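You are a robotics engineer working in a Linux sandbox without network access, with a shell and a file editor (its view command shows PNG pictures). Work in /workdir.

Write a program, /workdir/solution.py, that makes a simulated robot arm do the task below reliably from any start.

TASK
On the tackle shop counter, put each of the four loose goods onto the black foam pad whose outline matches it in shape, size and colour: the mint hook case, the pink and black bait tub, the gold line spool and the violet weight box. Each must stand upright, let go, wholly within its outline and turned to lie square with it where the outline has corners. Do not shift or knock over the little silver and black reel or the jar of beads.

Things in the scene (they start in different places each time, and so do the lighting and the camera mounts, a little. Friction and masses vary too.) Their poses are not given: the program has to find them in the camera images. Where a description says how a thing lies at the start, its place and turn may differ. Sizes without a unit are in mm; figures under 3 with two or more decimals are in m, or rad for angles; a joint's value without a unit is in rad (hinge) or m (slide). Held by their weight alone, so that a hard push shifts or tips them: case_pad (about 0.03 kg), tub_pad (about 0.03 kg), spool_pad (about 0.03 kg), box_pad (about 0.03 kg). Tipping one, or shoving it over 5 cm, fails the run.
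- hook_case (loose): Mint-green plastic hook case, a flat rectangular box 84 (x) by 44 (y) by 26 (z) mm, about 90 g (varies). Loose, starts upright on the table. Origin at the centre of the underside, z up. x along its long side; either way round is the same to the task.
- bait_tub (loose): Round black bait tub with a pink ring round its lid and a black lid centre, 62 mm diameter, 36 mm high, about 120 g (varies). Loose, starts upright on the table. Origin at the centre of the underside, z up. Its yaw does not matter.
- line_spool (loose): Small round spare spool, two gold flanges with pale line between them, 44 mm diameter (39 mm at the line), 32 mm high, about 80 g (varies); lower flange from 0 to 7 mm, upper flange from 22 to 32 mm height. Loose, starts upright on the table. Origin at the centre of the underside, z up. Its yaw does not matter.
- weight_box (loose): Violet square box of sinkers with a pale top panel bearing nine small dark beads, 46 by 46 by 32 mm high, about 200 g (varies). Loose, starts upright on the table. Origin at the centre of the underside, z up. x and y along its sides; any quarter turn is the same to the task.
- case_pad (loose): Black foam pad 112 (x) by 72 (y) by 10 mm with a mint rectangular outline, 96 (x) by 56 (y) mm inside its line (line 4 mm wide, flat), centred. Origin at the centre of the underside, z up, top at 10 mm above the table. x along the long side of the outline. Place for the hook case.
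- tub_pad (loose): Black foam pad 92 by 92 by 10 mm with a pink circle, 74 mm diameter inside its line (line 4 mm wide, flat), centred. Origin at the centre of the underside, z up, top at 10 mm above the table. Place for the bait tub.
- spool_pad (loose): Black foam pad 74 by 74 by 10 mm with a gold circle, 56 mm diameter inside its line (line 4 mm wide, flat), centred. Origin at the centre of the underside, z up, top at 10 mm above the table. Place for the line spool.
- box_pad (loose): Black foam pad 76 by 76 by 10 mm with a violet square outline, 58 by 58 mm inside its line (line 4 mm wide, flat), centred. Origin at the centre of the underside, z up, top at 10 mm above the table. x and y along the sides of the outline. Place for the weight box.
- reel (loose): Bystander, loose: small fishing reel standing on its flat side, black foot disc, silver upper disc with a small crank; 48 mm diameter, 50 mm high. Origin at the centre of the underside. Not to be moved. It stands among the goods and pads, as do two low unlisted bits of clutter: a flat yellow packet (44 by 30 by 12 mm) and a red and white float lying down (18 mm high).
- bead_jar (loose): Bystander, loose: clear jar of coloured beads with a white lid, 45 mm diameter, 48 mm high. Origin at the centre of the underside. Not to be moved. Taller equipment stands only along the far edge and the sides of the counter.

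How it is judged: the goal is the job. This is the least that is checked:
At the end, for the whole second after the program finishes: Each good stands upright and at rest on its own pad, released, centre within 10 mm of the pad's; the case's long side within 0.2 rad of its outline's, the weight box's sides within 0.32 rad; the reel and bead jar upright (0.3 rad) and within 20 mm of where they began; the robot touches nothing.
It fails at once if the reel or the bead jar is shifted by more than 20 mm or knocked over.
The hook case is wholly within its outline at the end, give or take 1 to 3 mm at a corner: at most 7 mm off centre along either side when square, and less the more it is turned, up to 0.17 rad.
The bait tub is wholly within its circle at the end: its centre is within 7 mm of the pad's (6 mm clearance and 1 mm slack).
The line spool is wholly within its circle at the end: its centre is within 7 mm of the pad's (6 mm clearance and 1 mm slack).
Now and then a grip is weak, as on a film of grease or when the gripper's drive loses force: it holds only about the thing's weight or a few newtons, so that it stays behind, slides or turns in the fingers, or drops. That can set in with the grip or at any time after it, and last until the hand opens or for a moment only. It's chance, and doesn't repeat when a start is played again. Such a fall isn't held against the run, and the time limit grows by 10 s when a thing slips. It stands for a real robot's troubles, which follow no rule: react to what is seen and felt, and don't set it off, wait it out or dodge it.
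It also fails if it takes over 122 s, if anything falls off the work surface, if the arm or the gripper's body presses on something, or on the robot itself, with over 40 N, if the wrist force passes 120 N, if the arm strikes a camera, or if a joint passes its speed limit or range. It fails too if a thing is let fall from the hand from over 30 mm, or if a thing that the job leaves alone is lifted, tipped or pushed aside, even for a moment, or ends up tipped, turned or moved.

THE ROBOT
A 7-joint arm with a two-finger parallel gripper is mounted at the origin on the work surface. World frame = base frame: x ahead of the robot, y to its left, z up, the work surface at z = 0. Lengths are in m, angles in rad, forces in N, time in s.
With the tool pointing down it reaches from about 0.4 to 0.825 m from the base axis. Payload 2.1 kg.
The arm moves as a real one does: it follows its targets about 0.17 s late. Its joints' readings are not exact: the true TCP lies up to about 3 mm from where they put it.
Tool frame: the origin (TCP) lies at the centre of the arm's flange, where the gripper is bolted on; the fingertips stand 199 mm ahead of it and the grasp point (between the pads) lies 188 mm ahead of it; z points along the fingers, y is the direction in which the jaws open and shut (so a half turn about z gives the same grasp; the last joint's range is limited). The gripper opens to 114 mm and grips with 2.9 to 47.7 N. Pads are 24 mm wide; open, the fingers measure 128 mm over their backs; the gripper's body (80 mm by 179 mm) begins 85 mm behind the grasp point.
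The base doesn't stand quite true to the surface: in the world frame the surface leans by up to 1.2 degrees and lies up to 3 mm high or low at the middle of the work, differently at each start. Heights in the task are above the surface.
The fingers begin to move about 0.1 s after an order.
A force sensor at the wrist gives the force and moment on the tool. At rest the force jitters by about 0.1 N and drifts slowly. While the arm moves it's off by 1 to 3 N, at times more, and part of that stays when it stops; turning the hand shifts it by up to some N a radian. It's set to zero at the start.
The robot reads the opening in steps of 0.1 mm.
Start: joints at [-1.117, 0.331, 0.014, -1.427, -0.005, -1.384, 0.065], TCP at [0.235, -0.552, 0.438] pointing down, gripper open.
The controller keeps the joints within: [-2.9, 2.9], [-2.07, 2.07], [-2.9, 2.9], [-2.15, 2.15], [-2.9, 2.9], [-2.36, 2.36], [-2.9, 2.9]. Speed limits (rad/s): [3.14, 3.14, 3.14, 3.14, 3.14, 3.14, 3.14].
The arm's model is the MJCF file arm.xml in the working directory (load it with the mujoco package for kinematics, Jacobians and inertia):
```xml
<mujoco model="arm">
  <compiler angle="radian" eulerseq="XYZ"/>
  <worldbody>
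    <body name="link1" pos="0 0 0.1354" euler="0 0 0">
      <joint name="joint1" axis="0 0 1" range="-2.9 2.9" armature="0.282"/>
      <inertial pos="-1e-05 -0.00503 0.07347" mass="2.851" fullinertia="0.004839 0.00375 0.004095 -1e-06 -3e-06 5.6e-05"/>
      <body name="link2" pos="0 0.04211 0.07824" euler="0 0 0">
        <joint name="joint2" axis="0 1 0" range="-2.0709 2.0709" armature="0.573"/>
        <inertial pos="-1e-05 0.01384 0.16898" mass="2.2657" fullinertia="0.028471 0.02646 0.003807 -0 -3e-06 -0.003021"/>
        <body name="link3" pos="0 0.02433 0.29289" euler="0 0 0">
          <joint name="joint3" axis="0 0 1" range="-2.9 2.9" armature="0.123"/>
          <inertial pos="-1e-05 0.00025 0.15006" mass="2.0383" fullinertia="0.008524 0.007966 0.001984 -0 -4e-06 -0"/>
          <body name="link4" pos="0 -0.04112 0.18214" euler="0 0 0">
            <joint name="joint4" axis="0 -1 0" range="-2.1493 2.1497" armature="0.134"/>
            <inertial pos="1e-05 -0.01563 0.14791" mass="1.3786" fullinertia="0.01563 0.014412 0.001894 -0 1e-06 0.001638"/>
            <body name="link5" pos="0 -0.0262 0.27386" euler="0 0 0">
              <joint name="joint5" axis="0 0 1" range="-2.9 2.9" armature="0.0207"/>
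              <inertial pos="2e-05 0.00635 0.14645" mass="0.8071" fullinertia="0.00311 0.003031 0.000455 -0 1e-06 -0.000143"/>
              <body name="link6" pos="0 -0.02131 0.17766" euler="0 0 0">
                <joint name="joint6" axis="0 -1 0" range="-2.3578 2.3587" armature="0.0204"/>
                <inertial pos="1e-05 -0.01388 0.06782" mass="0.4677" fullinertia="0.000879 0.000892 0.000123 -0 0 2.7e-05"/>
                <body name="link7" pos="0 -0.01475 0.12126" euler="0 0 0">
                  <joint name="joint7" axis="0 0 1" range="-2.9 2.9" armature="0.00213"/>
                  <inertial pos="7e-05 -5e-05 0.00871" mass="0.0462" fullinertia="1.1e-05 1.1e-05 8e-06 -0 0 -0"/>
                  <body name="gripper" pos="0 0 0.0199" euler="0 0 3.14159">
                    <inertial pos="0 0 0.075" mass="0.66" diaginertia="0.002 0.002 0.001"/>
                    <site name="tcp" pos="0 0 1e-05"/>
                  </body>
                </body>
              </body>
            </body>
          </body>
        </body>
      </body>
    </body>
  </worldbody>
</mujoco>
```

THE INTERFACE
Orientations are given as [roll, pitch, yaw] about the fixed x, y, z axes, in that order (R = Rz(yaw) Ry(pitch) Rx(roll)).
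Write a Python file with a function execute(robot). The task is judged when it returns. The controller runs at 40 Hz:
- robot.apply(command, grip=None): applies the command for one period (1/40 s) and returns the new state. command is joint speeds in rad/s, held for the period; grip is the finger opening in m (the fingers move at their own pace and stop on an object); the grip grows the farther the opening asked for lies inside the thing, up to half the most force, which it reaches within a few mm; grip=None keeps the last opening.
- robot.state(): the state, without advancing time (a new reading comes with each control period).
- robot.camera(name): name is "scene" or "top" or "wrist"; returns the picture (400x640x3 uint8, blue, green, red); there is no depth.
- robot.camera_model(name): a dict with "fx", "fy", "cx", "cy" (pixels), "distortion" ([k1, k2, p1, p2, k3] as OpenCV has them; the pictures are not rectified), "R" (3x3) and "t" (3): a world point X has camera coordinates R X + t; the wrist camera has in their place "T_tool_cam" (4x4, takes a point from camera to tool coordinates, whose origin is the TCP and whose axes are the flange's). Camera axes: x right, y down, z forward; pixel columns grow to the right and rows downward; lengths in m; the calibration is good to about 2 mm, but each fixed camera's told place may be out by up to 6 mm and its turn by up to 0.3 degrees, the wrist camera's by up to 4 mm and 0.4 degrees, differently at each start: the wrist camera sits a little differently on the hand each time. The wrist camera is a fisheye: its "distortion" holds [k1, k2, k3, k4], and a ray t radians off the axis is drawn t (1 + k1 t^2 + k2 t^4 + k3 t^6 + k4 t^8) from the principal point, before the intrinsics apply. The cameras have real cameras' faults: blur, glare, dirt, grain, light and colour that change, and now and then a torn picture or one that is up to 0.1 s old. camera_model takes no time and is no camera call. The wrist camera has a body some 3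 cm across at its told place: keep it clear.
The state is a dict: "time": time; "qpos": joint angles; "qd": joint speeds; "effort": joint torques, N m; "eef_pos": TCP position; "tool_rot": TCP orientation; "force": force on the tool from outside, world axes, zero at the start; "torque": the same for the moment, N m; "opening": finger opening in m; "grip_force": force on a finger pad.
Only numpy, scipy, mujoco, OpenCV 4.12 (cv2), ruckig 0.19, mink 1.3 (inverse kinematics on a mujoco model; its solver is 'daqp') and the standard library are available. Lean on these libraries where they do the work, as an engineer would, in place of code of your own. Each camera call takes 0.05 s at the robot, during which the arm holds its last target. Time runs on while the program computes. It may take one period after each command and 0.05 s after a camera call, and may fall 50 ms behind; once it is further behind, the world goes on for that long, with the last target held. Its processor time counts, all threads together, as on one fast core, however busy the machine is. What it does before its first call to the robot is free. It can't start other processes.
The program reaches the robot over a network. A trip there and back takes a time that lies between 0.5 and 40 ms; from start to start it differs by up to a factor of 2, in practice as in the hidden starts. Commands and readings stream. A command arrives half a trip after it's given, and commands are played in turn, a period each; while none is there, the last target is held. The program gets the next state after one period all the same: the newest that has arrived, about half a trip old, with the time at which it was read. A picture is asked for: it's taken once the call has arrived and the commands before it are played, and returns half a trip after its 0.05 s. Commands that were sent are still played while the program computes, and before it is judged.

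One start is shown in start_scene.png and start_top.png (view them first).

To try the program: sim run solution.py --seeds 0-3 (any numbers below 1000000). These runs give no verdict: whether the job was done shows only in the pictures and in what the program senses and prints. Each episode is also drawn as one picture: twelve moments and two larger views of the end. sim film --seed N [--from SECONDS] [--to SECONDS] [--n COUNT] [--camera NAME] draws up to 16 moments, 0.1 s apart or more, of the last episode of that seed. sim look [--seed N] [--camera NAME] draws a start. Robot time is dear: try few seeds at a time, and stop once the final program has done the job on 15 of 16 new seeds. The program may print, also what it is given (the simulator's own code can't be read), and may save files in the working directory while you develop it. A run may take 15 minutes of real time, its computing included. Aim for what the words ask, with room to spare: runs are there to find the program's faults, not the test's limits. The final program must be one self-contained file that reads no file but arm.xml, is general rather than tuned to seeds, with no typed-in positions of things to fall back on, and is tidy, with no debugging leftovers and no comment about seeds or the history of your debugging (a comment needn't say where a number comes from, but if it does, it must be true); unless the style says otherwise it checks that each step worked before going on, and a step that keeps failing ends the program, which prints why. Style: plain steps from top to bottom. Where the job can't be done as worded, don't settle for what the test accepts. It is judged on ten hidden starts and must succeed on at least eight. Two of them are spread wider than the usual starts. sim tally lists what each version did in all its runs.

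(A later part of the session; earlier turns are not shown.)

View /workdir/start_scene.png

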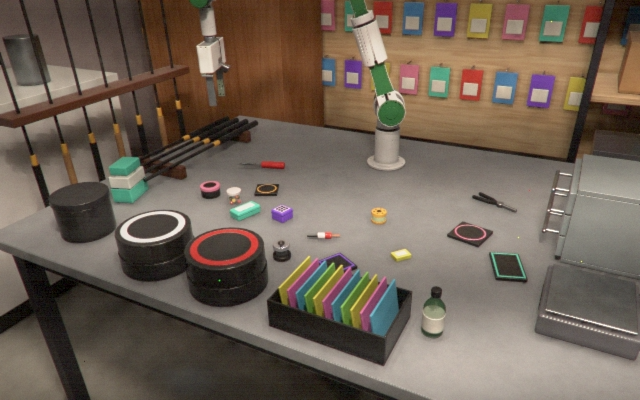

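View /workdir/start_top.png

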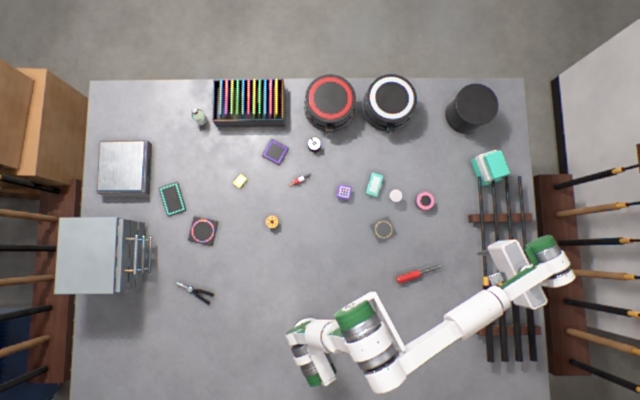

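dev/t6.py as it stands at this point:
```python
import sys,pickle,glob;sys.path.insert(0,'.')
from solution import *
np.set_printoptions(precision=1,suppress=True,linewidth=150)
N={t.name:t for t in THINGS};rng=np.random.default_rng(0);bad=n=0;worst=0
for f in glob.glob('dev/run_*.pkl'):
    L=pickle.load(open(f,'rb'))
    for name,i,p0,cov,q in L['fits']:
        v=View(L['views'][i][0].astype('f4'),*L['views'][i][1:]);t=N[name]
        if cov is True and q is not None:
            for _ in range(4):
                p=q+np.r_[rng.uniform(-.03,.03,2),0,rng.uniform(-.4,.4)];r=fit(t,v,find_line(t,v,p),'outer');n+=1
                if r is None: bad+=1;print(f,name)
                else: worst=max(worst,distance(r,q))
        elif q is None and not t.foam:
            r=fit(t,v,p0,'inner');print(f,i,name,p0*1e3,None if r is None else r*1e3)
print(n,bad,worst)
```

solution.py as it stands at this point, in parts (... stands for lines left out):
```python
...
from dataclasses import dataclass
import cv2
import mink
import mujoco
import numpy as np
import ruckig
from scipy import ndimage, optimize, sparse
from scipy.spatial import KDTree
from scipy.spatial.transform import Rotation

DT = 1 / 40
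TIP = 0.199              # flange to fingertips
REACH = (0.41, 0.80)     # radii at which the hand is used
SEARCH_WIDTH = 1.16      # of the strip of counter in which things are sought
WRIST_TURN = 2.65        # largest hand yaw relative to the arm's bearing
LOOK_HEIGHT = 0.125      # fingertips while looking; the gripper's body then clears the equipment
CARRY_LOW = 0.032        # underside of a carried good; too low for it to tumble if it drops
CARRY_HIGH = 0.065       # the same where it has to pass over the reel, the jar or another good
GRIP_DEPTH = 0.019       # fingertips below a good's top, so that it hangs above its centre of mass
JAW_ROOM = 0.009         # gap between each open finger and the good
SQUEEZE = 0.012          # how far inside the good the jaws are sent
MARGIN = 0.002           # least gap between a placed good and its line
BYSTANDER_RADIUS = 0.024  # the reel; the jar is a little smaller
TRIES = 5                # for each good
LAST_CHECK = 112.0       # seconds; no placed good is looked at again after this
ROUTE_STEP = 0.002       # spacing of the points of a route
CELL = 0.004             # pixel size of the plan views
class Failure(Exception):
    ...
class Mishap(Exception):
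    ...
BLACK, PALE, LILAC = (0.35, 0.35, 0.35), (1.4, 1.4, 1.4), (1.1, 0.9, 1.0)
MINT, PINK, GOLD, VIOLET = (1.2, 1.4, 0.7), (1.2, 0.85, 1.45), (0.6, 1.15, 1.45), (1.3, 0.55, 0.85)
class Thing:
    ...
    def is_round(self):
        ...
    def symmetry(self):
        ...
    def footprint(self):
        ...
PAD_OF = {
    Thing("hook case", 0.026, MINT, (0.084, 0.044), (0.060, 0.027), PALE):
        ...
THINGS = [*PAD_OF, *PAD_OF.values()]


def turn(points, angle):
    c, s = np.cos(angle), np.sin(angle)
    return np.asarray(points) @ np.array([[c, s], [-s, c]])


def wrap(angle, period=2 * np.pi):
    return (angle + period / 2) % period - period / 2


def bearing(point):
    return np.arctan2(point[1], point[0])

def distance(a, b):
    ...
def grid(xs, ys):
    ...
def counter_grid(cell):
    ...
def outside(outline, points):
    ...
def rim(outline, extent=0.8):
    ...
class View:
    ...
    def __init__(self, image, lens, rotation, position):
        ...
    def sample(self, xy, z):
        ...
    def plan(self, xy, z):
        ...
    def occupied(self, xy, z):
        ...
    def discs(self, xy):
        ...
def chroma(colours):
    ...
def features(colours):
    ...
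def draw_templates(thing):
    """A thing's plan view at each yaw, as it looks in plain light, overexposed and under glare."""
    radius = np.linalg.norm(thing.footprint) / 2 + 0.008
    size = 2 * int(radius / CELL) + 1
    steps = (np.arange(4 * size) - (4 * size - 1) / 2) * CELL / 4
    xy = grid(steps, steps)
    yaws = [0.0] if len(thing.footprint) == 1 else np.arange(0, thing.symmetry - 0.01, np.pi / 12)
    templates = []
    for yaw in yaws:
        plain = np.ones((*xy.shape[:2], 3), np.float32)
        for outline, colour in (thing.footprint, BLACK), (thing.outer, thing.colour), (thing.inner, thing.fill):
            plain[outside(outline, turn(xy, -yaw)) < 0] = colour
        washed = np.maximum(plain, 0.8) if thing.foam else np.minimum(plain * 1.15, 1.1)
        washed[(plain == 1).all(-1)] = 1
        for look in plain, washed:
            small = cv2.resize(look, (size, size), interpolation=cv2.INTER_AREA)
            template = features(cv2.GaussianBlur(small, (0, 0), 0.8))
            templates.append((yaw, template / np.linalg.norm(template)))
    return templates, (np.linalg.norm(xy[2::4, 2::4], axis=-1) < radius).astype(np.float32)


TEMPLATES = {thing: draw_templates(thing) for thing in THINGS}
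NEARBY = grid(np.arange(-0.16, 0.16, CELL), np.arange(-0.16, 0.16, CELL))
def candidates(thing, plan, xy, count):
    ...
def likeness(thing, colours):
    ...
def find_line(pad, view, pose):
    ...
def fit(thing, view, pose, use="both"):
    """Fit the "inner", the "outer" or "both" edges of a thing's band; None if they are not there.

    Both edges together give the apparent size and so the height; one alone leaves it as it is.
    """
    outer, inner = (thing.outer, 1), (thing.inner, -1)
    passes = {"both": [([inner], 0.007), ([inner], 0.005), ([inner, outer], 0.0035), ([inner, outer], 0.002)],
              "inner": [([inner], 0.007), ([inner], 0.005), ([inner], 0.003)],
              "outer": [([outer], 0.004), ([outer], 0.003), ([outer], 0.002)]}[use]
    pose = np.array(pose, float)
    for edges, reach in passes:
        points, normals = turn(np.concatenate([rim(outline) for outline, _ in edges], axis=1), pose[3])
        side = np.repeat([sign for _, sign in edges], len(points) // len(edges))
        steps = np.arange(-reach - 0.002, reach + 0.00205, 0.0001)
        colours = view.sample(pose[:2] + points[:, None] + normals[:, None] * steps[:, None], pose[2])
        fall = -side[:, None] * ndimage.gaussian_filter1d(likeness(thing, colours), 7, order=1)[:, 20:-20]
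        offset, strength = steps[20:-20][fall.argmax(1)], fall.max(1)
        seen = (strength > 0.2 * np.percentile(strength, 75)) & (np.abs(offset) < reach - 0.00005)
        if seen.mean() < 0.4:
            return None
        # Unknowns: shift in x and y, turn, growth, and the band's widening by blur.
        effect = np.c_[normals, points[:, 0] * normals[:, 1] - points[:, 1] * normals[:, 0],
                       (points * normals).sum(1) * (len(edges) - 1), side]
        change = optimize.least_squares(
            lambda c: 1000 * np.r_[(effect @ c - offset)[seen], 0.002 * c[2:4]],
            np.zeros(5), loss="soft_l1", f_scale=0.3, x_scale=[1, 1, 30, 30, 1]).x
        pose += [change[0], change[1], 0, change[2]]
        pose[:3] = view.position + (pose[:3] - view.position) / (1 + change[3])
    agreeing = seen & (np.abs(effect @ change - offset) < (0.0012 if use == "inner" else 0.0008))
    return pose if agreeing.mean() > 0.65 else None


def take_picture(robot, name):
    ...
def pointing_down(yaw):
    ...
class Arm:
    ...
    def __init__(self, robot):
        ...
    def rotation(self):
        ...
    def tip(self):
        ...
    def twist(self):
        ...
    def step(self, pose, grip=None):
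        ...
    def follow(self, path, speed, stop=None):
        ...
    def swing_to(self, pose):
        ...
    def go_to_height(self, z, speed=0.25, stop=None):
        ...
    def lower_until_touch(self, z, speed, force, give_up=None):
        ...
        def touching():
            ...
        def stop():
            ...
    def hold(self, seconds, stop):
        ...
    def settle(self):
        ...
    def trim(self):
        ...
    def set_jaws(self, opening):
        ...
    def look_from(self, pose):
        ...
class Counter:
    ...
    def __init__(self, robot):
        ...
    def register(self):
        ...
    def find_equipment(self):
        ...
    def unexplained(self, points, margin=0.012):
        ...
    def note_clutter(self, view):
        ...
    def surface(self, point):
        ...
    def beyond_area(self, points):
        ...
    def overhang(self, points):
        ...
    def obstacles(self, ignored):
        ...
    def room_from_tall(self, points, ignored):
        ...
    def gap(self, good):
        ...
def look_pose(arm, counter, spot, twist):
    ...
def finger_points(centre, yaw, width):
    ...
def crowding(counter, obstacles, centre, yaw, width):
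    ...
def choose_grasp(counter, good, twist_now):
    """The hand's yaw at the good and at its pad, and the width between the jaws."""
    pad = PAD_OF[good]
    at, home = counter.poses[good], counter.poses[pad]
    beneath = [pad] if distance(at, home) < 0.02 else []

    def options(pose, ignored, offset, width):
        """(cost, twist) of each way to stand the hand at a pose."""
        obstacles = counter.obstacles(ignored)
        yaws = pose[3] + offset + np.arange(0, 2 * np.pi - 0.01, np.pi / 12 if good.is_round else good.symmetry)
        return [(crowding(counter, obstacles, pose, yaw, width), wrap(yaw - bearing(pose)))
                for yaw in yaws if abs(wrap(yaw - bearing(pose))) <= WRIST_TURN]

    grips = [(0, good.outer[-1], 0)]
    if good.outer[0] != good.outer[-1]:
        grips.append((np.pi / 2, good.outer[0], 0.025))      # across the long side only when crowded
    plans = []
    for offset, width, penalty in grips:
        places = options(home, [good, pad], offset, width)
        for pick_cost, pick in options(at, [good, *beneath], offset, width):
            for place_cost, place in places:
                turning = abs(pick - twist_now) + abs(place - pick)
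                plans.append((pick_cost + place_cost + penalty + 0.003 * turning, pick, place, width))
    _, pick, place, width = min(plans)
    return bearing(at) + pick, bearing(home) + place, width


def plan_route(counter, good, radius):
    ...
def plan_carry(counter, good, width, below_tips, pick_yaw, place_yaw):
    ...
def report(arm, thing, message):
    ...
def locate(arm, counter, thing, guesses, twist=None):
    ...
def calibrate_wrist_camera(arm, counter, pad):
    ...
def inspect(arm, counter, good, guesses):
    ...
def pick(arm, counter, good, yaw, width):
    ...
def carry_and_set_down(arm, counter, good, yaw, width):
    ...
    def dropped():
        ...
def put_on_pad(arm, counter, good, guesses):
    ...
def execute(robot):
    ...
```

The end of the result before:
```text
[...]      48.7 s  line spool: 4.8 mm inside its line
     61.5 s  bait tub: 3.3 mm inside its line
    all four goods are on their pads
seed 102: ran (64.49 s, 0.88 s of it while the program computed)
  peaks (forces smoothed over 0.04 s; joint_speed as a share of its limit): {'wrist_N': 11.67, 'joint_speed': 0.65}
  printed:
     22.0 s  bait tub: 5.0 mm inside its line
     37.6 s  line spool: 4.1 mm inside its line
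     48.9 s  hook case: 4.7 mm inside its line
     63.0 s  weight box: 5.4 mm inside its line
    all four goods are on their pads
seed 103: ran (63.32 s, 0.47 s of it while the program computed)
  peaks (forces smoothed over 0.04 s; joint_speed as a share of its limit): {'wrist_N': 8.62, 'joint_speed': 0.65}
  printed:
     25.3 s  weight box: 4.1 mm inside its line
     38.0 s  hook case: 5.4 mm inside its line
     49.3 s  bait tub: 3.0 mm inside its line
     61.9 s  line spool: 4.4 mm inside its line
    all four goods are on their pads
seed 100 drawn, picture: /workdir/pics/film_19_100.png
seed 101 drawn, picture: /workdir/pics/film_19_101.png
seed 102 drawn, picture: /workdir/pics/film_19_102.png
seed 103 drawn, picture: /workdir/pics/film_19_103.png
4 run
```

```bash
cd /workdir; cat > dev/t7.py <<'E'
import sys,pickle,glob;sys.path.insert(0,'.')
from solution import *
N={t.name:t for t in THINGS};rng=np.random.default_rng(0);fp=n=lost=m=0
for f in glob.glob('dev/run_*.pkl'):
    L=pickle.load(open(f,'rb'))
    for name,i,p0,cov,q in L['fits']:
        if q is None: continue
        v=View(L['views'][i][0].astype('f4'),*L['views'][i][1:]);t=N[name];use={True:'outer',False:'both'}.get(cov,cov)
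        hazy=View(v.image*.45+110,v.lens,v.rotation,v.position)
        m+=1;r=[fit(t,w,p0,use) is None for w in (v,hazy)];lost=lost+np.array(r)
        if not t.foam:
            for _ in range(3): n+=1;fp+=fit(N['line spool'],v,q+np.r_[turn([.075,0],rng.uniform(0,7)),0,0],'inner') is not None
print('false',fp,'of',n,'true lost (plain, hazy)',lost,'of',m)
E
python dev/t7.py
python - <<'E'
s=open('solution.py').read()
def rep(a,b):
    global s
    assert s.count(a)==1,a
    s=s.replace(a,b)
rep('''        seen = (strength > 0.2 * np.percentile(strength, 75)) & (np.abs(offset) < reach - 0.00005)
''','''        faintest = max(0.2 * np.percentile(strength, 75), 0.0015 * colours.mean())
        seen = (strength > faintest) & (np.abs(offset) < reach - 0.00005)
''')
rep("too low for it to tumble if it drops","low, so that it is unlikely to tumble if it drops")
rep("as it looks in plain light, overexposed and under glare.","both plain and washed out by light, and the window around it.")
rep('''def wrap(angle, period=2 * np.pi):
    return (angle + period / 2) % period - period / 2''','''def wrap(angle):
    return (angle + np.pi) % (2 * np.pi) - np.pi''')
rep("# across the long side only when crowded","# by its ends only when crowded")
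open('solution.py','w').write(s)
E
python dev/t7.py; sed -n 330,512p solution.py
```

```text
false 10 of 243 true lost (plain, hazy) [0 0] of 161
false 0 of 243 true lost (plain, hazy) [0 2] of 161
    @property
    def twist(self):
        """The hand's yaw relative to the arm's bearing."""
        return self.pose[3] - bearing(self.pose)

    def step(self, pose, grip=None):
        self.pose = np.array(pose)
        self.tip_task.set_target(mink.SE3.from_rotation_and_translation(
            mink.SO3.from_matrix(pointing_down(pose[3])), self.pose[:3]))
        velocity = mink.solve_ik(self.ik, [self.tip_task, self.elbow_task], DT, "daqp",
                                 damping=1e-6, limits=self.ik_limits)
        self.ik.integrate_inplace(velocity, DT)
        speeds = np.clip((self.ik.q - self.target) / DT, -2.3, 2.3)
        self.target += speeds * DT
        self.state = self.robot.apply(speeds, grip)

    def follow(self, path, speed, stop=None):
        """Run smoothly along a path of hand poses. Returns False if stop() broke it off."""
        twists = path[:, 3] - np.arctan2(path[:, 1], path[:, 0])
        lengths = np.maximum(np.linalg.norm(np.diff(path[:, :3], axis=0), axis=1),
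                             np.abs(np.diff(twists)) * speed / 2.0)
        along = np.r_[0, np.cumsum(lengths + 1e-6)]
        limits, profile = ruckig.InputParameter(1), ruckig.Trajectory(1)
        limits.target_position = [along[-1]]
        limits.max_velocity, limits.max_acceleration, limits.max_jerk = [speed], [1.3], [10.0]
        ruckig.Ruckig(1).calculate(limits, profile)
        for t in np.arange(DT, profile.duration + DT, DT):
            s = profile.at_time(min(t, profile.duration))[0][0]
            self.step([np.interp(s, along, column) for column in path.T])
            if stop and stop():
                return False
        return True

    def swing_to(self, pose):
        """Move on an arc around the base."""
        ends = [[np.hypot(*p[:2]), bearing(p), p[2], p[3]] for p in (self.pose, pose)]
        radius, angle, z, yaw = np.linspace(*ends, 60).T
        self.follow(np.c_[radius * np.cos(angle), radius * np.sin(angle), z, yaw], 0.5)

    def go_to_height(self, z, speed=0.25, stop=None):
        return self.follow(np.array([self.pose, [*self.pose[:2], z, self.pose[3]]]), speed, stop)

    def lower_until_touch(self, z, speed, force, give_up=None):
        """Go down to z, or until something pushes back. Returns whether something did."""
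        before = self.state["force"][2]

        def touching():
            return self.state["force"][2] - before > force

        def stop():
            return touching() or (give_up and give_up())

        if self.go_to_height(z, speed, stop):
            self.hold(0.2, stop)
        touched = touching()
        if touched:
            self.step([*self.pose[:2], self.tip[2], self.pose[3]])
        return touched

    def hold(self, seconds, stop):
        for _ in range(round(seconds / DT)):
            self.step(self.pose)
            if stop():
                return

    def settle(self):
        """Wait until the hand stands still."""
        tips = []
        while len(tips) < 6 or (np.ptp(tips[-5:], axis=0).max() > 0.0004 and len(tips) < 40):
            self.step(self.pose)
            tips.append(self.tip)

    def trim(self):
        """Settle, then take up what is left between the joints' targets and their readings."""
        self.settle()
        self.target = self.state["qpos"].copy()

    def set_jaws(self, opening):
        """Order an opening and wait until the fingers have stopped."""
        openings = []
        while len(openings) < 10 or (np.ptp(openings[-4:]) > 0.0003 and len(openings) < 80):
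            self.step(self.pose, opening)
            openings.append(self.state["opening"])

    def look_from(self, pose):
        """Go to a pose and take a picture with the wrist camera."""
        self.swing_to(pose)
        self.trim()
        image = take_picture(self.robot, "wrist")
        return View(image, self.lens, self.rotation @ self.camera_mount[:3, :3],
                    self.state["eef_pos"] + self.rotation @ self.camera_mount[:3, 3])


# ---------------------------------------------------------------- the counter

class Counter:
    """What is known of the counter: its surface, the things' poses and the clutter between them."""

    def __init__(self, robot):
        lens = robot.camera_model("top")
        view = View(take_picture(robot, "top"), lens, lens["R"].T, -lens["R"].T @ lens["t"])
        xy = counter_grid(CELL)
        plan = view.plan(xy, 0.02)
        self.plane = np.zeros(3)
        self.guesses = {thing: [np.insert(match, 2, thing.height) for match in candidates(thing, plan, xy, 3)]
                        for thing in THINGS}
        self.poses = {thing: guesses[0].copy() for thing, guesses in self.guesses.items()}
        self.clutter = view.occupied(xy, 0.02)
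        self.bystanders = view.discs(counter_grid(CELL / 2))
        self.find_equipment()

    def register(self):
        """Fit the surface to the measured pads, and shift the top camera's findings to agree with them."""
        pads = list(PAD_OF.values())
        measured = np.array([self.poses[pad] for pad in pads])
        level = np.diag([0.03, 0.03, 0])     # keeps a slope that the pads do not show near zero
        self.plane = np.linalg.lstsq(np.r_[np.c_[measured[:, :2], np.ones(4)], level],
                                     np.r_[measured[:, 2] - pads[0].height, 0, 0, 0], rcond=None)[0]
        shift = np.median([self.poses[pad][:2] - self.guesses[pad][0][:2] for pad in pads], axis=0)
        self.clutter += shift
        for good in PAD_OF:
            for guess in self.guesses[good]:
                guess[:3] += [*shift, self.surface(guess)]
            self.poses[good] = self.guesses[good][0]
        self.bystanders = self.unexplained(self.bystanders + shift, BYSTANDER_RADIUS)
        feet = self.bystanders[:, None] + rim((2 * BYSTANDER_RADIUS,))[0][::4]
        self.clutter = np.r_[self.unexplained(self.clutter), feet.reshape(-1, 2)]
        self.find_equipment()

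    def find_equipment(self):
        """Whatever stands to the sides of the things or behind them may be tall equipment."""
        centres = np.array([pose[:2] for pose in self.poses.values()])
        self.area = np.array([[0, centres[:, 1].min() - 0.06], centres.max(0) + 0.06])
        self.equipment = KDTree(self.clutter[self.beyond_area(self.clutter) > 0])

    def unexplained(self, points, margin=0.012):
        """Those of the points that belong to no good and no pad."""
        for thing, pose in self.poses.items():
            points = points[outside(thing.footprint, turn(points - pose[:2], -pose[3])) > margin]
        return points

    def note_clutter(self, view):
        """Add what stands close under the wrist camera, where its own fingers are out of sight."""
        centre = view.position[:2]
        points = view.occupied(NEARBY + centre, self.surface(centre) + 0.02)
        points = points[np.linalg.norm(points - centre, axis=1) < 0.08]
        self.clutter = np.r_[self.clutter, self.unexplained(points)]

    def surface(self, point):
        return self.plane[0] * point[0] + self.plane[1] * point[1] + self.plane[2]

    def beyond_area(self, points):
        return np.maximum(self.area[0] - points, points - self.area[1]).max(-1)

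    def overhang(self, points):
        """How far points reach out of the things' area towards the equipment; negative if they keep clear."""
        return np.minimum(self.beyond_area(points), 0.09 - self.equipment.query(points)[0])

    def obstacles(self, ignored):
        points = [self.clutter]
        for thing in THINGS:
            if thing not in ignored:
                pose = self.poses[thing]
                edge = turn(rim(thing.footprint, 1.0)[0], pose[3])
                points += [pose[:2] + edge * share for share in (1, 0.6, 0.2)]
        return KDTree(np.concatenate(points))

    def room_from_tall(self, points, ignored):
        """The distance from points to the nearest thing that a good carried low would hit."""
        discs = [(centre, BYSTANDER_RADIUS) for centre in self.bystanders]
        discs += [(self.poses[good][:2], np.linalg.norm(good.outer) / 2) for good in PAD_OF if good != ignored]
        rooms = [np.linalg.norm(points - centre, axis=1) - radius for centre, radius in discs]
        return np.min([*rooms, self.equipment.query(points)[0]], axis=0)

    def gap(self, good):
        """The least room between a good and its pad's line; negative if it reaches over the line."""
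        pad = PAD_OF[good]
        at, home = self.poses[good], self.poses[pad]
        edge = turn(at[:2] + turn(rim(good.outer, 1.0)[0], at[3]) - home[:2], -home[3])
        return -outside(pad.inner, edge).max()


# ---------------------------------------------------------------- planning
```

```bash
cd /workdir; sed -i 's/0.0015 \* colours.mean()/0.001 * colours.mean()/' solution.py; python dev/t7.py; awk 'length>120' solution.py; sim run solution.py --seeds 200-207
```

```text
false 0 of 243 true lost (plain, hazy) [0 0] of 161
seed 200: ran (64.89 s, 0.97 s of it while the program computed)
  peaks (forces smoothed over 0.04 s; joint_speed as a share of its limit): {'wrist_N': 8.03, 'joint_speed': 0.65}
  printed:
     22.6 s  weight box: 5.5 mm inside its line
     34.1 s  hook case: 3.3 mm inside its line
     48.2 s  line spool: 4.2 mm inside its line
     63.4 s  bait tub: 5.0 mm inside its line
    all four goods are on their pads
seed 201: ran (63.08 s, 1.11 s of it while the program computed)
  peaks (forces smoothed over 0.04 s; joint_speed as a share of its limit): {'wrist_N': 10.7, 'joint_speed': 0.65}
  printed:
     20.5 s  line spool: 4.8 mm inside its line
     31.9 s  bait tub: 4.6 mm inside its line
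     45.9 s  weight box: 5.0 mm inside its line
     61.6 s  hook case: 4.5 mm inside its line
    all four goods are on their pads
seed 202: ran (72.65 s, 1.19 s of it while the program computed)
  peaks (forces smoothed over 0.04 s; joint_speed as a share of its limit): {'wrist_N': 7.61, 'joint_speed': 0.64}
  printed:
     20.6 s  weight box: it slipped out of the fingers
     33.0 s  weight box: 3.8 mm inside its line
     46.3 s  hook case: 5.4 mm inside its line
     60.1 s  line spool: 5.7 mm inside its line
     71.2 s  bait tub: 5.1 mm inside its line
    all four goods are on their pads
seed 203: ran (64.51 s, 1.27 s of it while the program computed)
  peaks (forces smoothed over 0.04 s; joint_speed as a share of its limit): {'wrist_N': 9.21, 'joint_speed': 0.66}
  printed:
     23.0 s  line spool: 5.1 mm inside its line
     35.7 s  weight box: 5.5 mm inside its line
     48.5 s  bait tub: 4.2 mm inside its line
     63.1 s  hook case: 4.8 mm inside its line
    all four goods are on their pads
seed 204: ran (61.63 s, 0.93 s of it while the program computed)
  peaks (forces smoothed over 0.04 s; joint_speed as a share of its limit): {'wrist_N': 14.26, 'joint_speed': 0.65}
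  printed:
     21.8 s  hook case: 4.4 mm inside its line
     35.1 s  line spool: 4.6 mm inside its line
     48.5 s  weight box: 4.0 mm inside its line
     60.2 s  bait tub: 5.0 mm inside its line
    all four goods are on their pads
seed 205: ran (66.24 s, 0.91 s of it while the program computed)
  peaks (forces smoothed over 0.04 s; joint_speed as a share of its limit): {'wrist_N': 11.08, 'joint_speed': 0.64}
  printed:
     16.8 s  line spool: it slipped out of the fingers
     29.1 s  line spool: 4.8 mm inside its line
     42.2 s  hook case: 3.3 mm inside its line
     53.4 s  bait tub: 4.8 mm inside its line
     64.8 s  weight box: 3.6 mm inside its line
    all four goods are on their pads
seed 206: ran (68.35 s, 0.97 s of it while the program computed)
  peaks (forces smoothed over 0.04 s; joint_speed as a share of its limit): {'wrist_N': 12.16, 'joint_speed': 0.65}
  printed:
     24.5 s  hook case: 4.6 mm inside its line
     38.3 s  weight box: 4.8 mm inside its line
     54.5 s  line spool: 4.8 mm inside its line
     66.9 s  bait tub: 3.9 mm inside its line
    all four goods are on their pads
seed 207: ran (70.9 s, 0.92 s of it while the program computed)
  peaks (forces smoothed over 0.04 s; joint_speed as a share of its limit): {'wrist_N': 11.29, 'joint_speed': 0.64}
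  printed:
     23.3 s  hook case: 3.3 mm inside its line
     28.8 s  bait tub: it slipped out of the fingers
     40.5 s  bait tub: 4.5 mm inside its line
     53.8 s  line spool: 5.6 mm inside its line
     67.8 s  weight box: 4.8 mm inside its line
     69.5 s  hook case: 3.5 mm inside its line
    all four goods are on their pads
seed 200 drawn, picture: /workdir/pics/film_27_200.png
seed 201 drawn, picture: /workdir/pics/film_27_201.png
seed 202 drawn, picture: /workdir/pics/film_27_202.png
seed 203 drawn, picture: /workdir/pics/film_27_203.png
seed 204 drawn, picture: /workdir/pics/film_27_204.png
seed 205 drawn, picture: /workdir/pics/film_27_205.png
seed 206 drawn, picture: /workdir/pics/film_27_206.png
seed 207 drawn, picture: /workdir/pics/film_27_207.png
8 run
```

```bash
cd /workdir; sim run solution.py --seeds 208-215; sim tally; python -c "
import cv2,numpy as np,glob
t=[]
for s in range(200,216):
    im=cv2.imread(glob.glob(f'pics/film_*_{s}.png')[0])[675:,600:][90:300,90:510]
    im=cv2.resize(im,None,fx=1.45,fy=1.45,interpolation=cv2.INTER_CUBIC);cv2.putText(im,str(s),(5,20),0,.7,(0,255,255),2);t.append(im)
t+=[im*0]*2
cv2.imwrite('m1.png',np.vstack([np.hstack(t[i:i+3]) for i in range(0,18,3)]))"
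```

View /workdir/m1.png

```text
seed 208: ran (60.83 s, 0.92 s of it while the program computed)
  peaks (forces smoothed over 0.04 s; joint_speed as a share of its limit): {'wrist_N': 9.39, 'joint_speed': 0.64}
  printed:
     21.6 s  hook case: 5.3 mm inside its line
     35.1 s  bait tub: 4.1 mm inside its line
     47.7 s  weight box: 5.2 mm inside its line
     59.4 s  line spool: 4.2 mm inside its line
    all four goods are on their pads
seed 209: ran (71.04 s, 0.89 s of it while the program computed)
  peaks (forces smoothed over 0.04 s; joint_speed as a share of its limit): {'wrist_N': 11.73, 'joint_speed': 0.65}
  printed:
     23.8 s  bait tub: 4.8 mm inside its line
     38.5 s  weight box: 5.0 mm inside its line
     53.1 s  hook case: 5.7 mm inside its line
     69.6 s  line spool: 4.7 mm inside its line
    all four goods are on their pads
seed 210: ran (80.21 s, 1.0 s of it while the program computed)
  peaks (forces smoothed over 0.04 s; joint_speed as a share of its limit): {'wrist_N': 11.2, 'joint_speed': 0.65}
  printed:
     26.9 s  line spool: 4.9 mm inside its line
     39.6 s  bait tub: 3.5 mm inside its line
     45.4 s  hook case: it slipped out of the fingers
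     60.5 s  hook case: 4.6 mm inside its line
     74.3 s  weight box: 4.8 mm inside its line
     76.4 s  bait tub: 3.1 mm inside its line
     78.8 s  line spool: 5.0 mm inside its line
    all four goods are on their pads
seed 211: ran (69.43 s, 0.94 s of it while the program computed)
  peaks (forces smoothed over 0.04 s; joint_speed as a share of its limit): {'wrist_N': 13.81, 'joint_speed': 0.65}
  printed:
     21.1 s  bait tub: 5.4 mm inside its line
     34.1 s  hook case: 5.3 mm inside its line
     37.4 s  line spool: the way down is blocked
     53.9 s  line spool: 4.6 mm inside its line
     64.8 s  weight box: 4.5 mm inside its line
     66.7 s  bait tub: 5.2 mm inside its line
     68.0 s  hook case: 5.3 mm inside its line
    all four goods are on their pads
seed 212: ran (58.84 s, 0.61 s of it while the program computed)
  peaks (forces smoothed over 0.04 s; joint_speed as a share of its limit): {'wrist_N': 10.43, 'joint_speed': 0.65}
  printed:
     21.6 s  bait tub: 5.3 mm inside its line
     33.7 s  line spool: 5.5 mm inside its line
     46.5 s  weight box: 4.6 mm inside its line
     57.4 s  hook case: 4.8 mm inside its line
    all four goods are on their pads
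seed 213: ran (78.63 s, 0.97 s of it while the program computed)
  peaks (forces smoothed over 0.04 s; joint_speed as a share of its limit): {'wrist_N': 10.68, 'joint_speed': 0.65}
  printed:
     26.2 s  line spool: 4.8 mm inside its line
     37.0 s  weight box: 3.3 mm inside its line
     43.7 s  bait tub: it slipped out of the fingers
     49.7 s  bait tub: it slipped out of the fingers
     61.5 s  bait tub: 4.1 mm inside its line
     73.8 s  hook case: 5.5 mm inside its line
     75.4 s  line spool: 4.8 mm inside its line
     77.2 s  weight box: 3.1 mm inside its line
    all four goods are on their pads
seed 214: ran (60.47 s, 0.89 s of it while the program computed)
  peaks (forces smoothed over 0.04 s; joint_speed as a share of its limit): {'wrist_N': 11.33, 'joint_speed': 0.64}
  printed:
     23.0 s  hook case: 4.9 mm inside its line
     33.7 s  weight box: 4.9 mm inside its line
     47.1 s  line spool: 4.7 mm inside its line
     59.0 s  bait tub: 4.2 mm inside its line
    all four goods are on their pads
seed 215: ran (63.27 s, 0.61 s of it while the program computed)
  peaks (forces smoothed over 0.04 s; joint_speed as a share of its limit): {'wrist_N': 9.1, 'joint_speed': 0.65}
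  printed:
     21.8 s  line spool: 4.7 mm inside its line
     35.2 s  hook case: 4.5 mm inside its line
     49.1 s  bait tub: 5.2 mm inside its line
     61.8 s  weight box: 5.0 mm inside its line
    all four goods are on their pads
seed 208 drawn, picture: /workdir/pics/film_35_208.png
seed 209 drawn, picture: /workdir/pics/film_35_209.png
seed 210 drawn, picture: /workdir/pics/film_35_210.png
seed 211 drawn, picture: /workdir/pics/film_35_211.png
seed 212 drawn, picture: /workdir/pics/film_35_212.png
seed 213 drawn, picture: /workdir/pics/film_35_213.png
seed 214 drawn, picture: /workdir/pics/film_35_214.png
seed 215 drawn, picture: /workdir/pics/film_35_215.png
8 run
version 1, probe.py: 1 runs, on seeds 0; peak wrist force 0 N, highest fall 0 mm, largest shift of a thing to be left alone 0 mm
version 2, probe.py: 2 runs, on seeds 0-1; peak wrist force 2 N, highest fall 0 mm, largest shift of a thing to be left alone 0 mm
version 3, dbg.py: 2 runs, on seeds 0-1; peak wrist force 8 N, highest fall 0 mm, largest shift of a thing to be left alone 0 mm
version 4, dbg.py: 4 runs, on seeds 7,9,11,41; peak wrist force 20 N, highest fall 0 mm, largest shift of a thing to be left alone 0 mm
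version 5, dbg.py: 2 runs, on seeds 2,11; peak wrist force 14 N, highest fall 54 mm, largest shift of a thing to be left alone 0 mm
version 6, dbg.py: 2 runs, on seeds 2,11; peak wrist force 12 N, highest fall 23 mm, largest shift of a thing to be left alone 0 mm
version 7, dbg.py: 2 runs, on seeds 2-3; peak wrist force 14 N, highest fall 16 mm, largest shift of a thing to be left alone 0 mm
version 8, solution.py: 4 runs, on seeds 100-103; peak wrist force 12 N, highest fall 0 mm, largest shift of a thing to be left alone 0 mm
version 9, solution.py as it stands: 16 runs, on seeds 200-215; peak wrist force 14 N, highest fall 5 mm, largest shift of a thing to be left alone 0 mm
```

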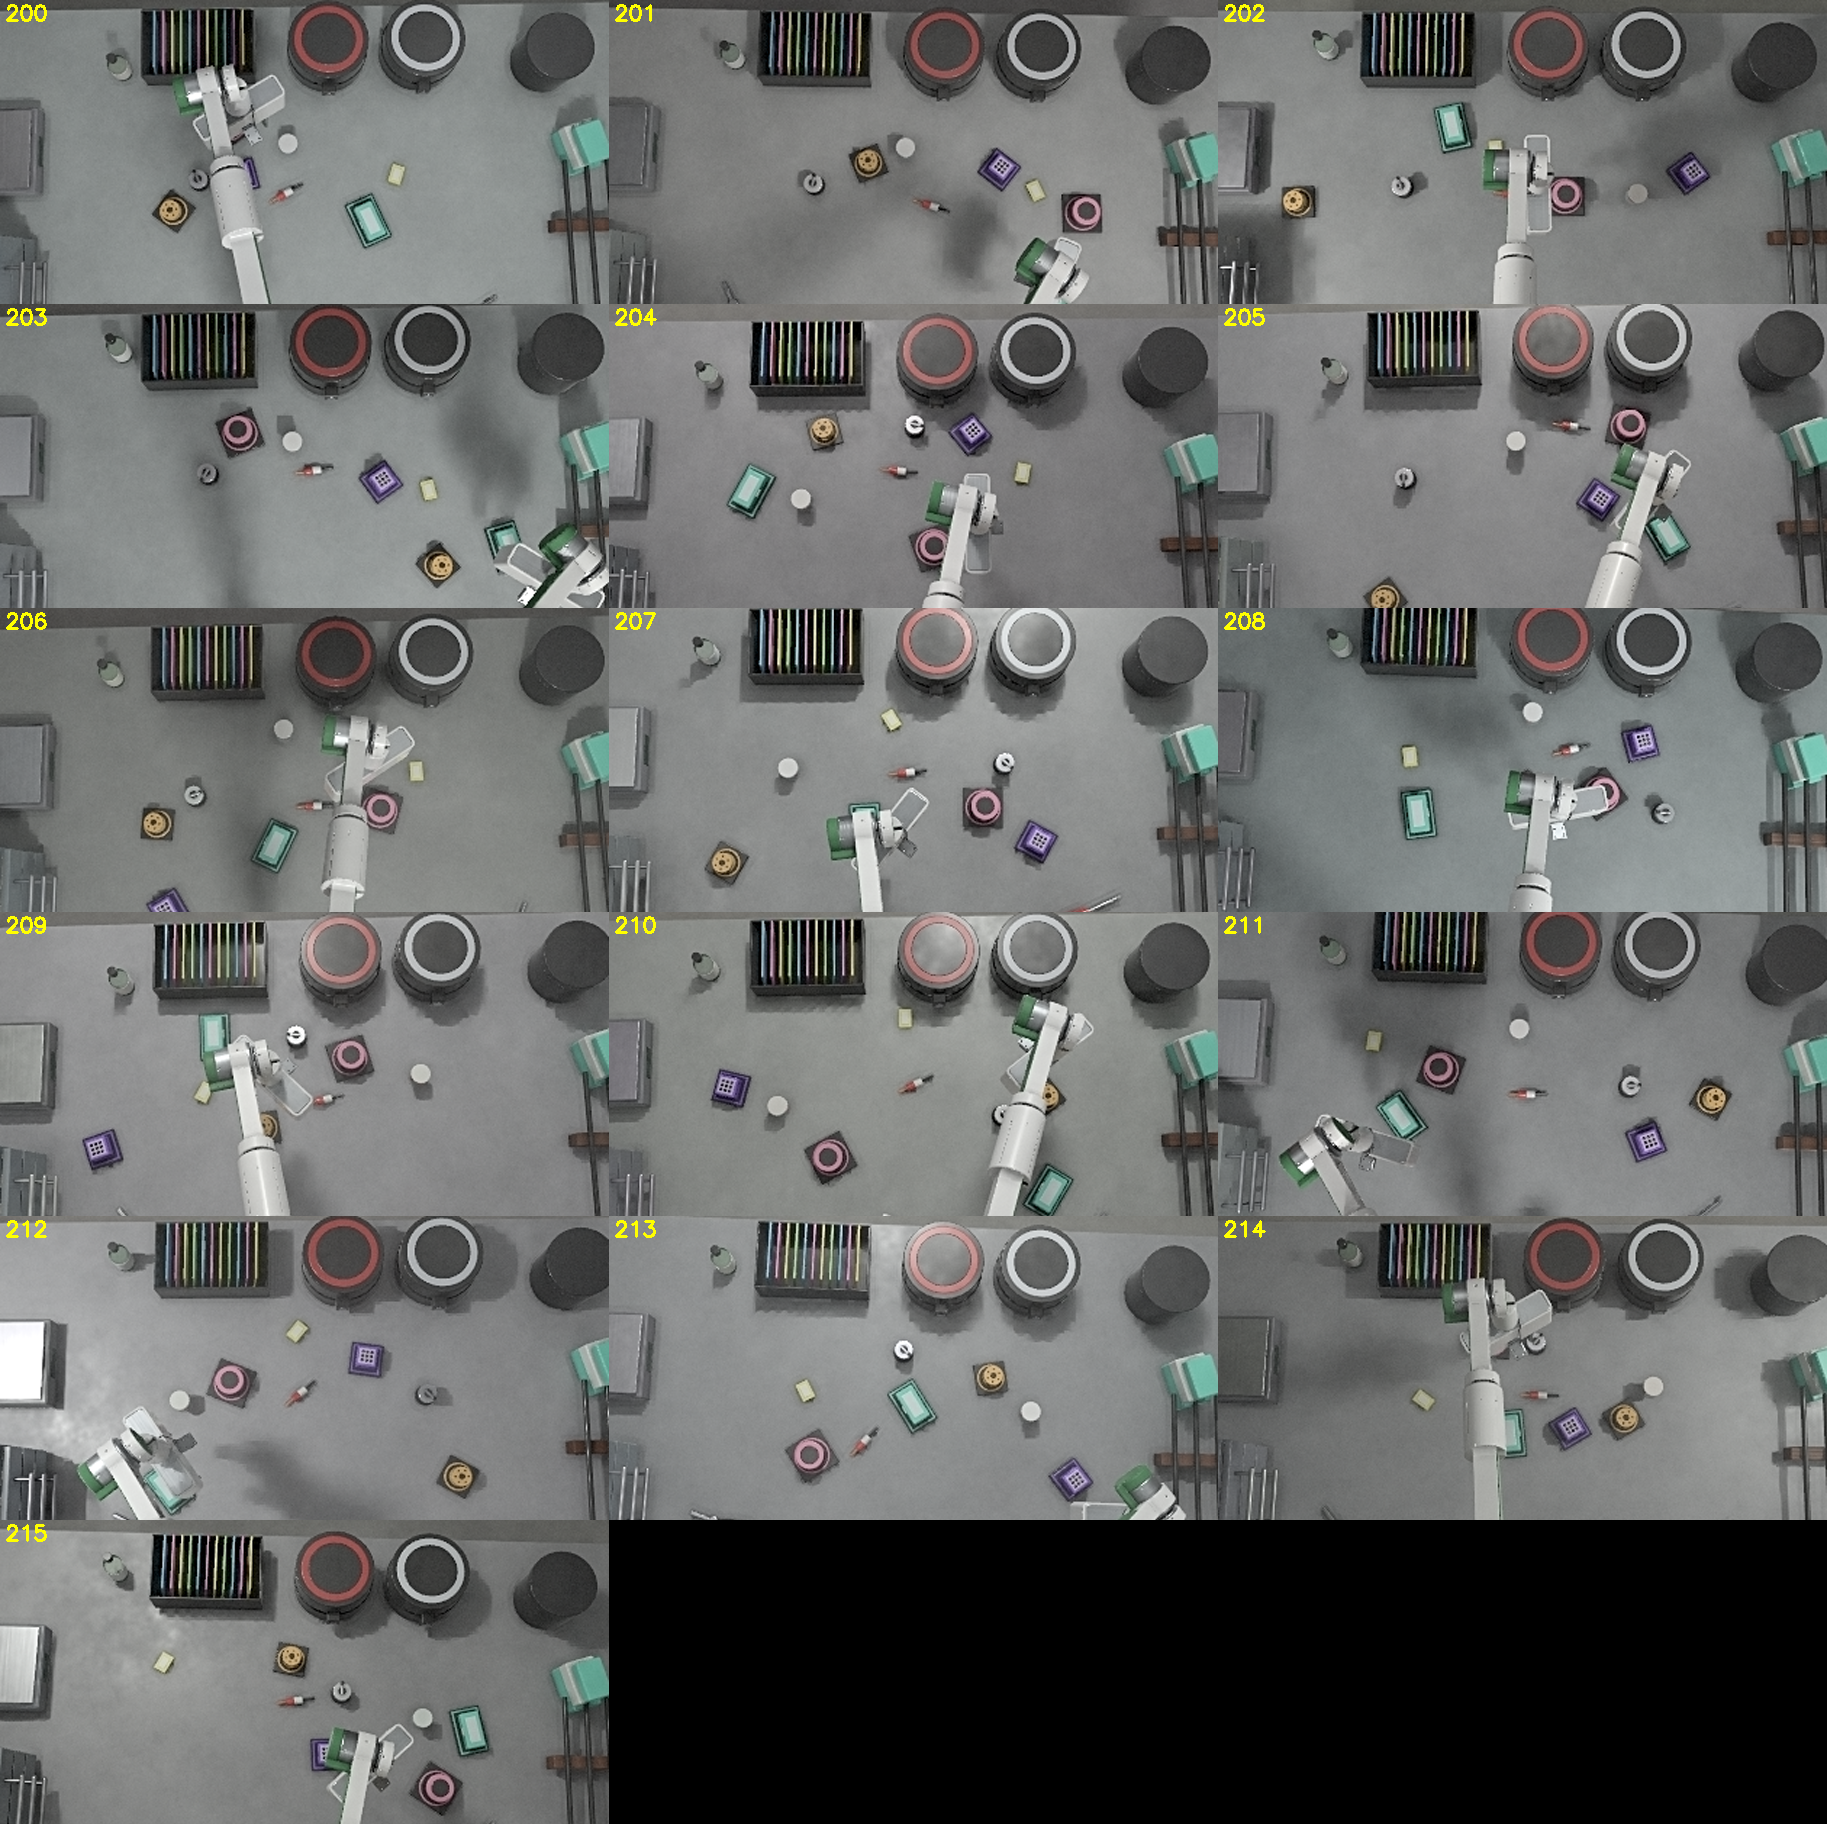

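```bash
cd /workdir; sim film --seed 211 --from 36.6 --to 37.7 --n 6 --camera wrist; cp $(ls -t pics/part*211*|head -1) m1.png; sim film --seed 211 --from 36.9 --to 37.6 --n 4 --camera scene; cp $(ls -t pics/part*211*|head -1) m2.png
```

View /workdir/m1.png

View /workdir/m2.png

```text
picture: /workdir/pics/part_1_211.png
picture: /workdir/pics/part_2_211.png
```

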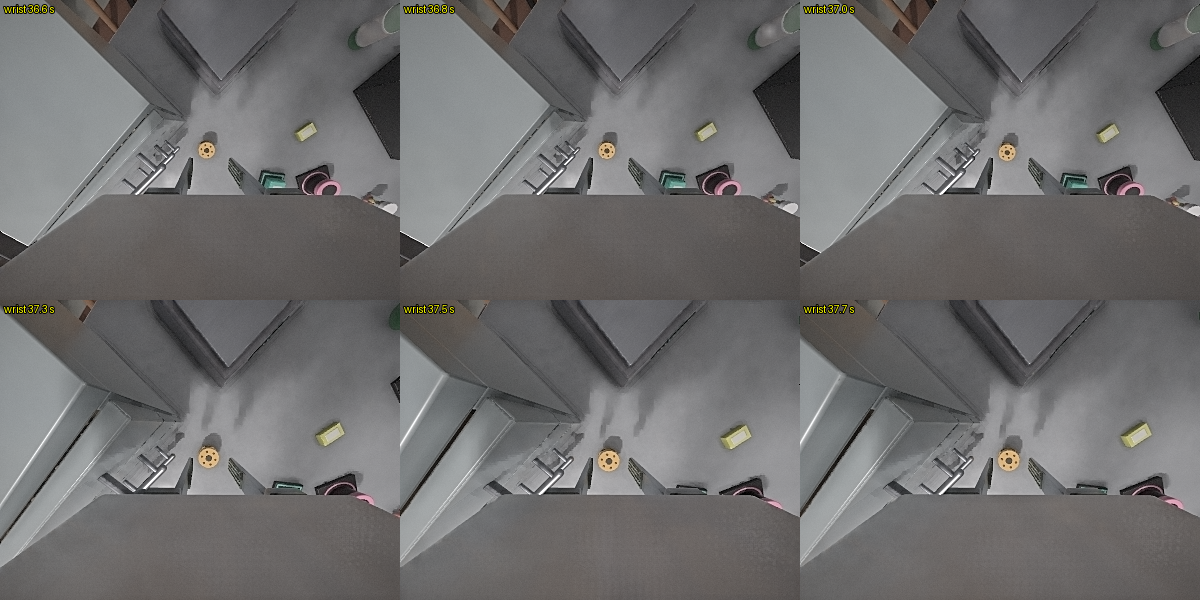

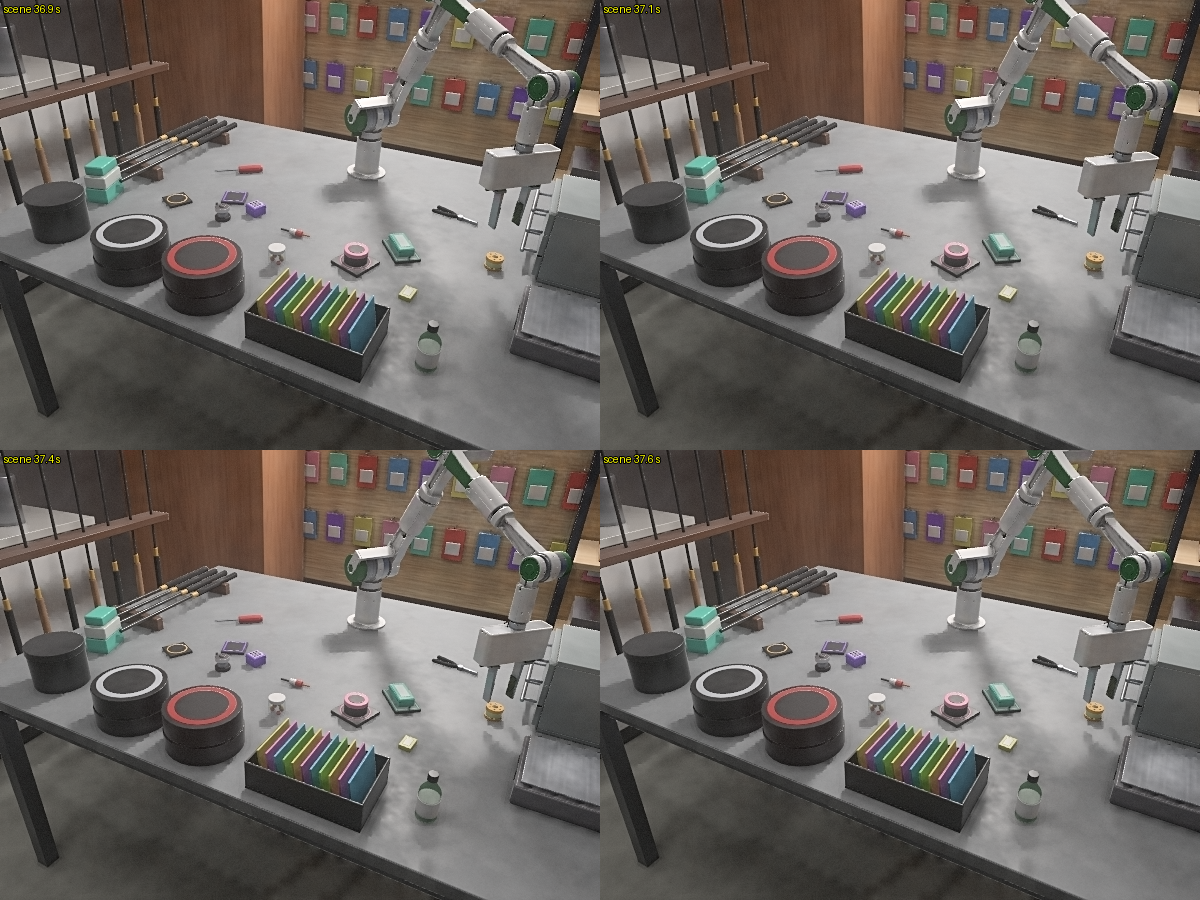

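```bash
cd /workdir; rm -rf dev dbg.py probe.py p0.pkl w0.png m1.png m2.png __pycache__; ls; sim tally | tail -1
```

```text
arm.xml
pics
solution.py
start_scene.png
start_top.png
version 9, solution.py as it stands: 16 runs, on seeds 200-215; peak wrist force 14 N, highest fall 5 mm, largest shift of a thing to be left alone 0 mm
```

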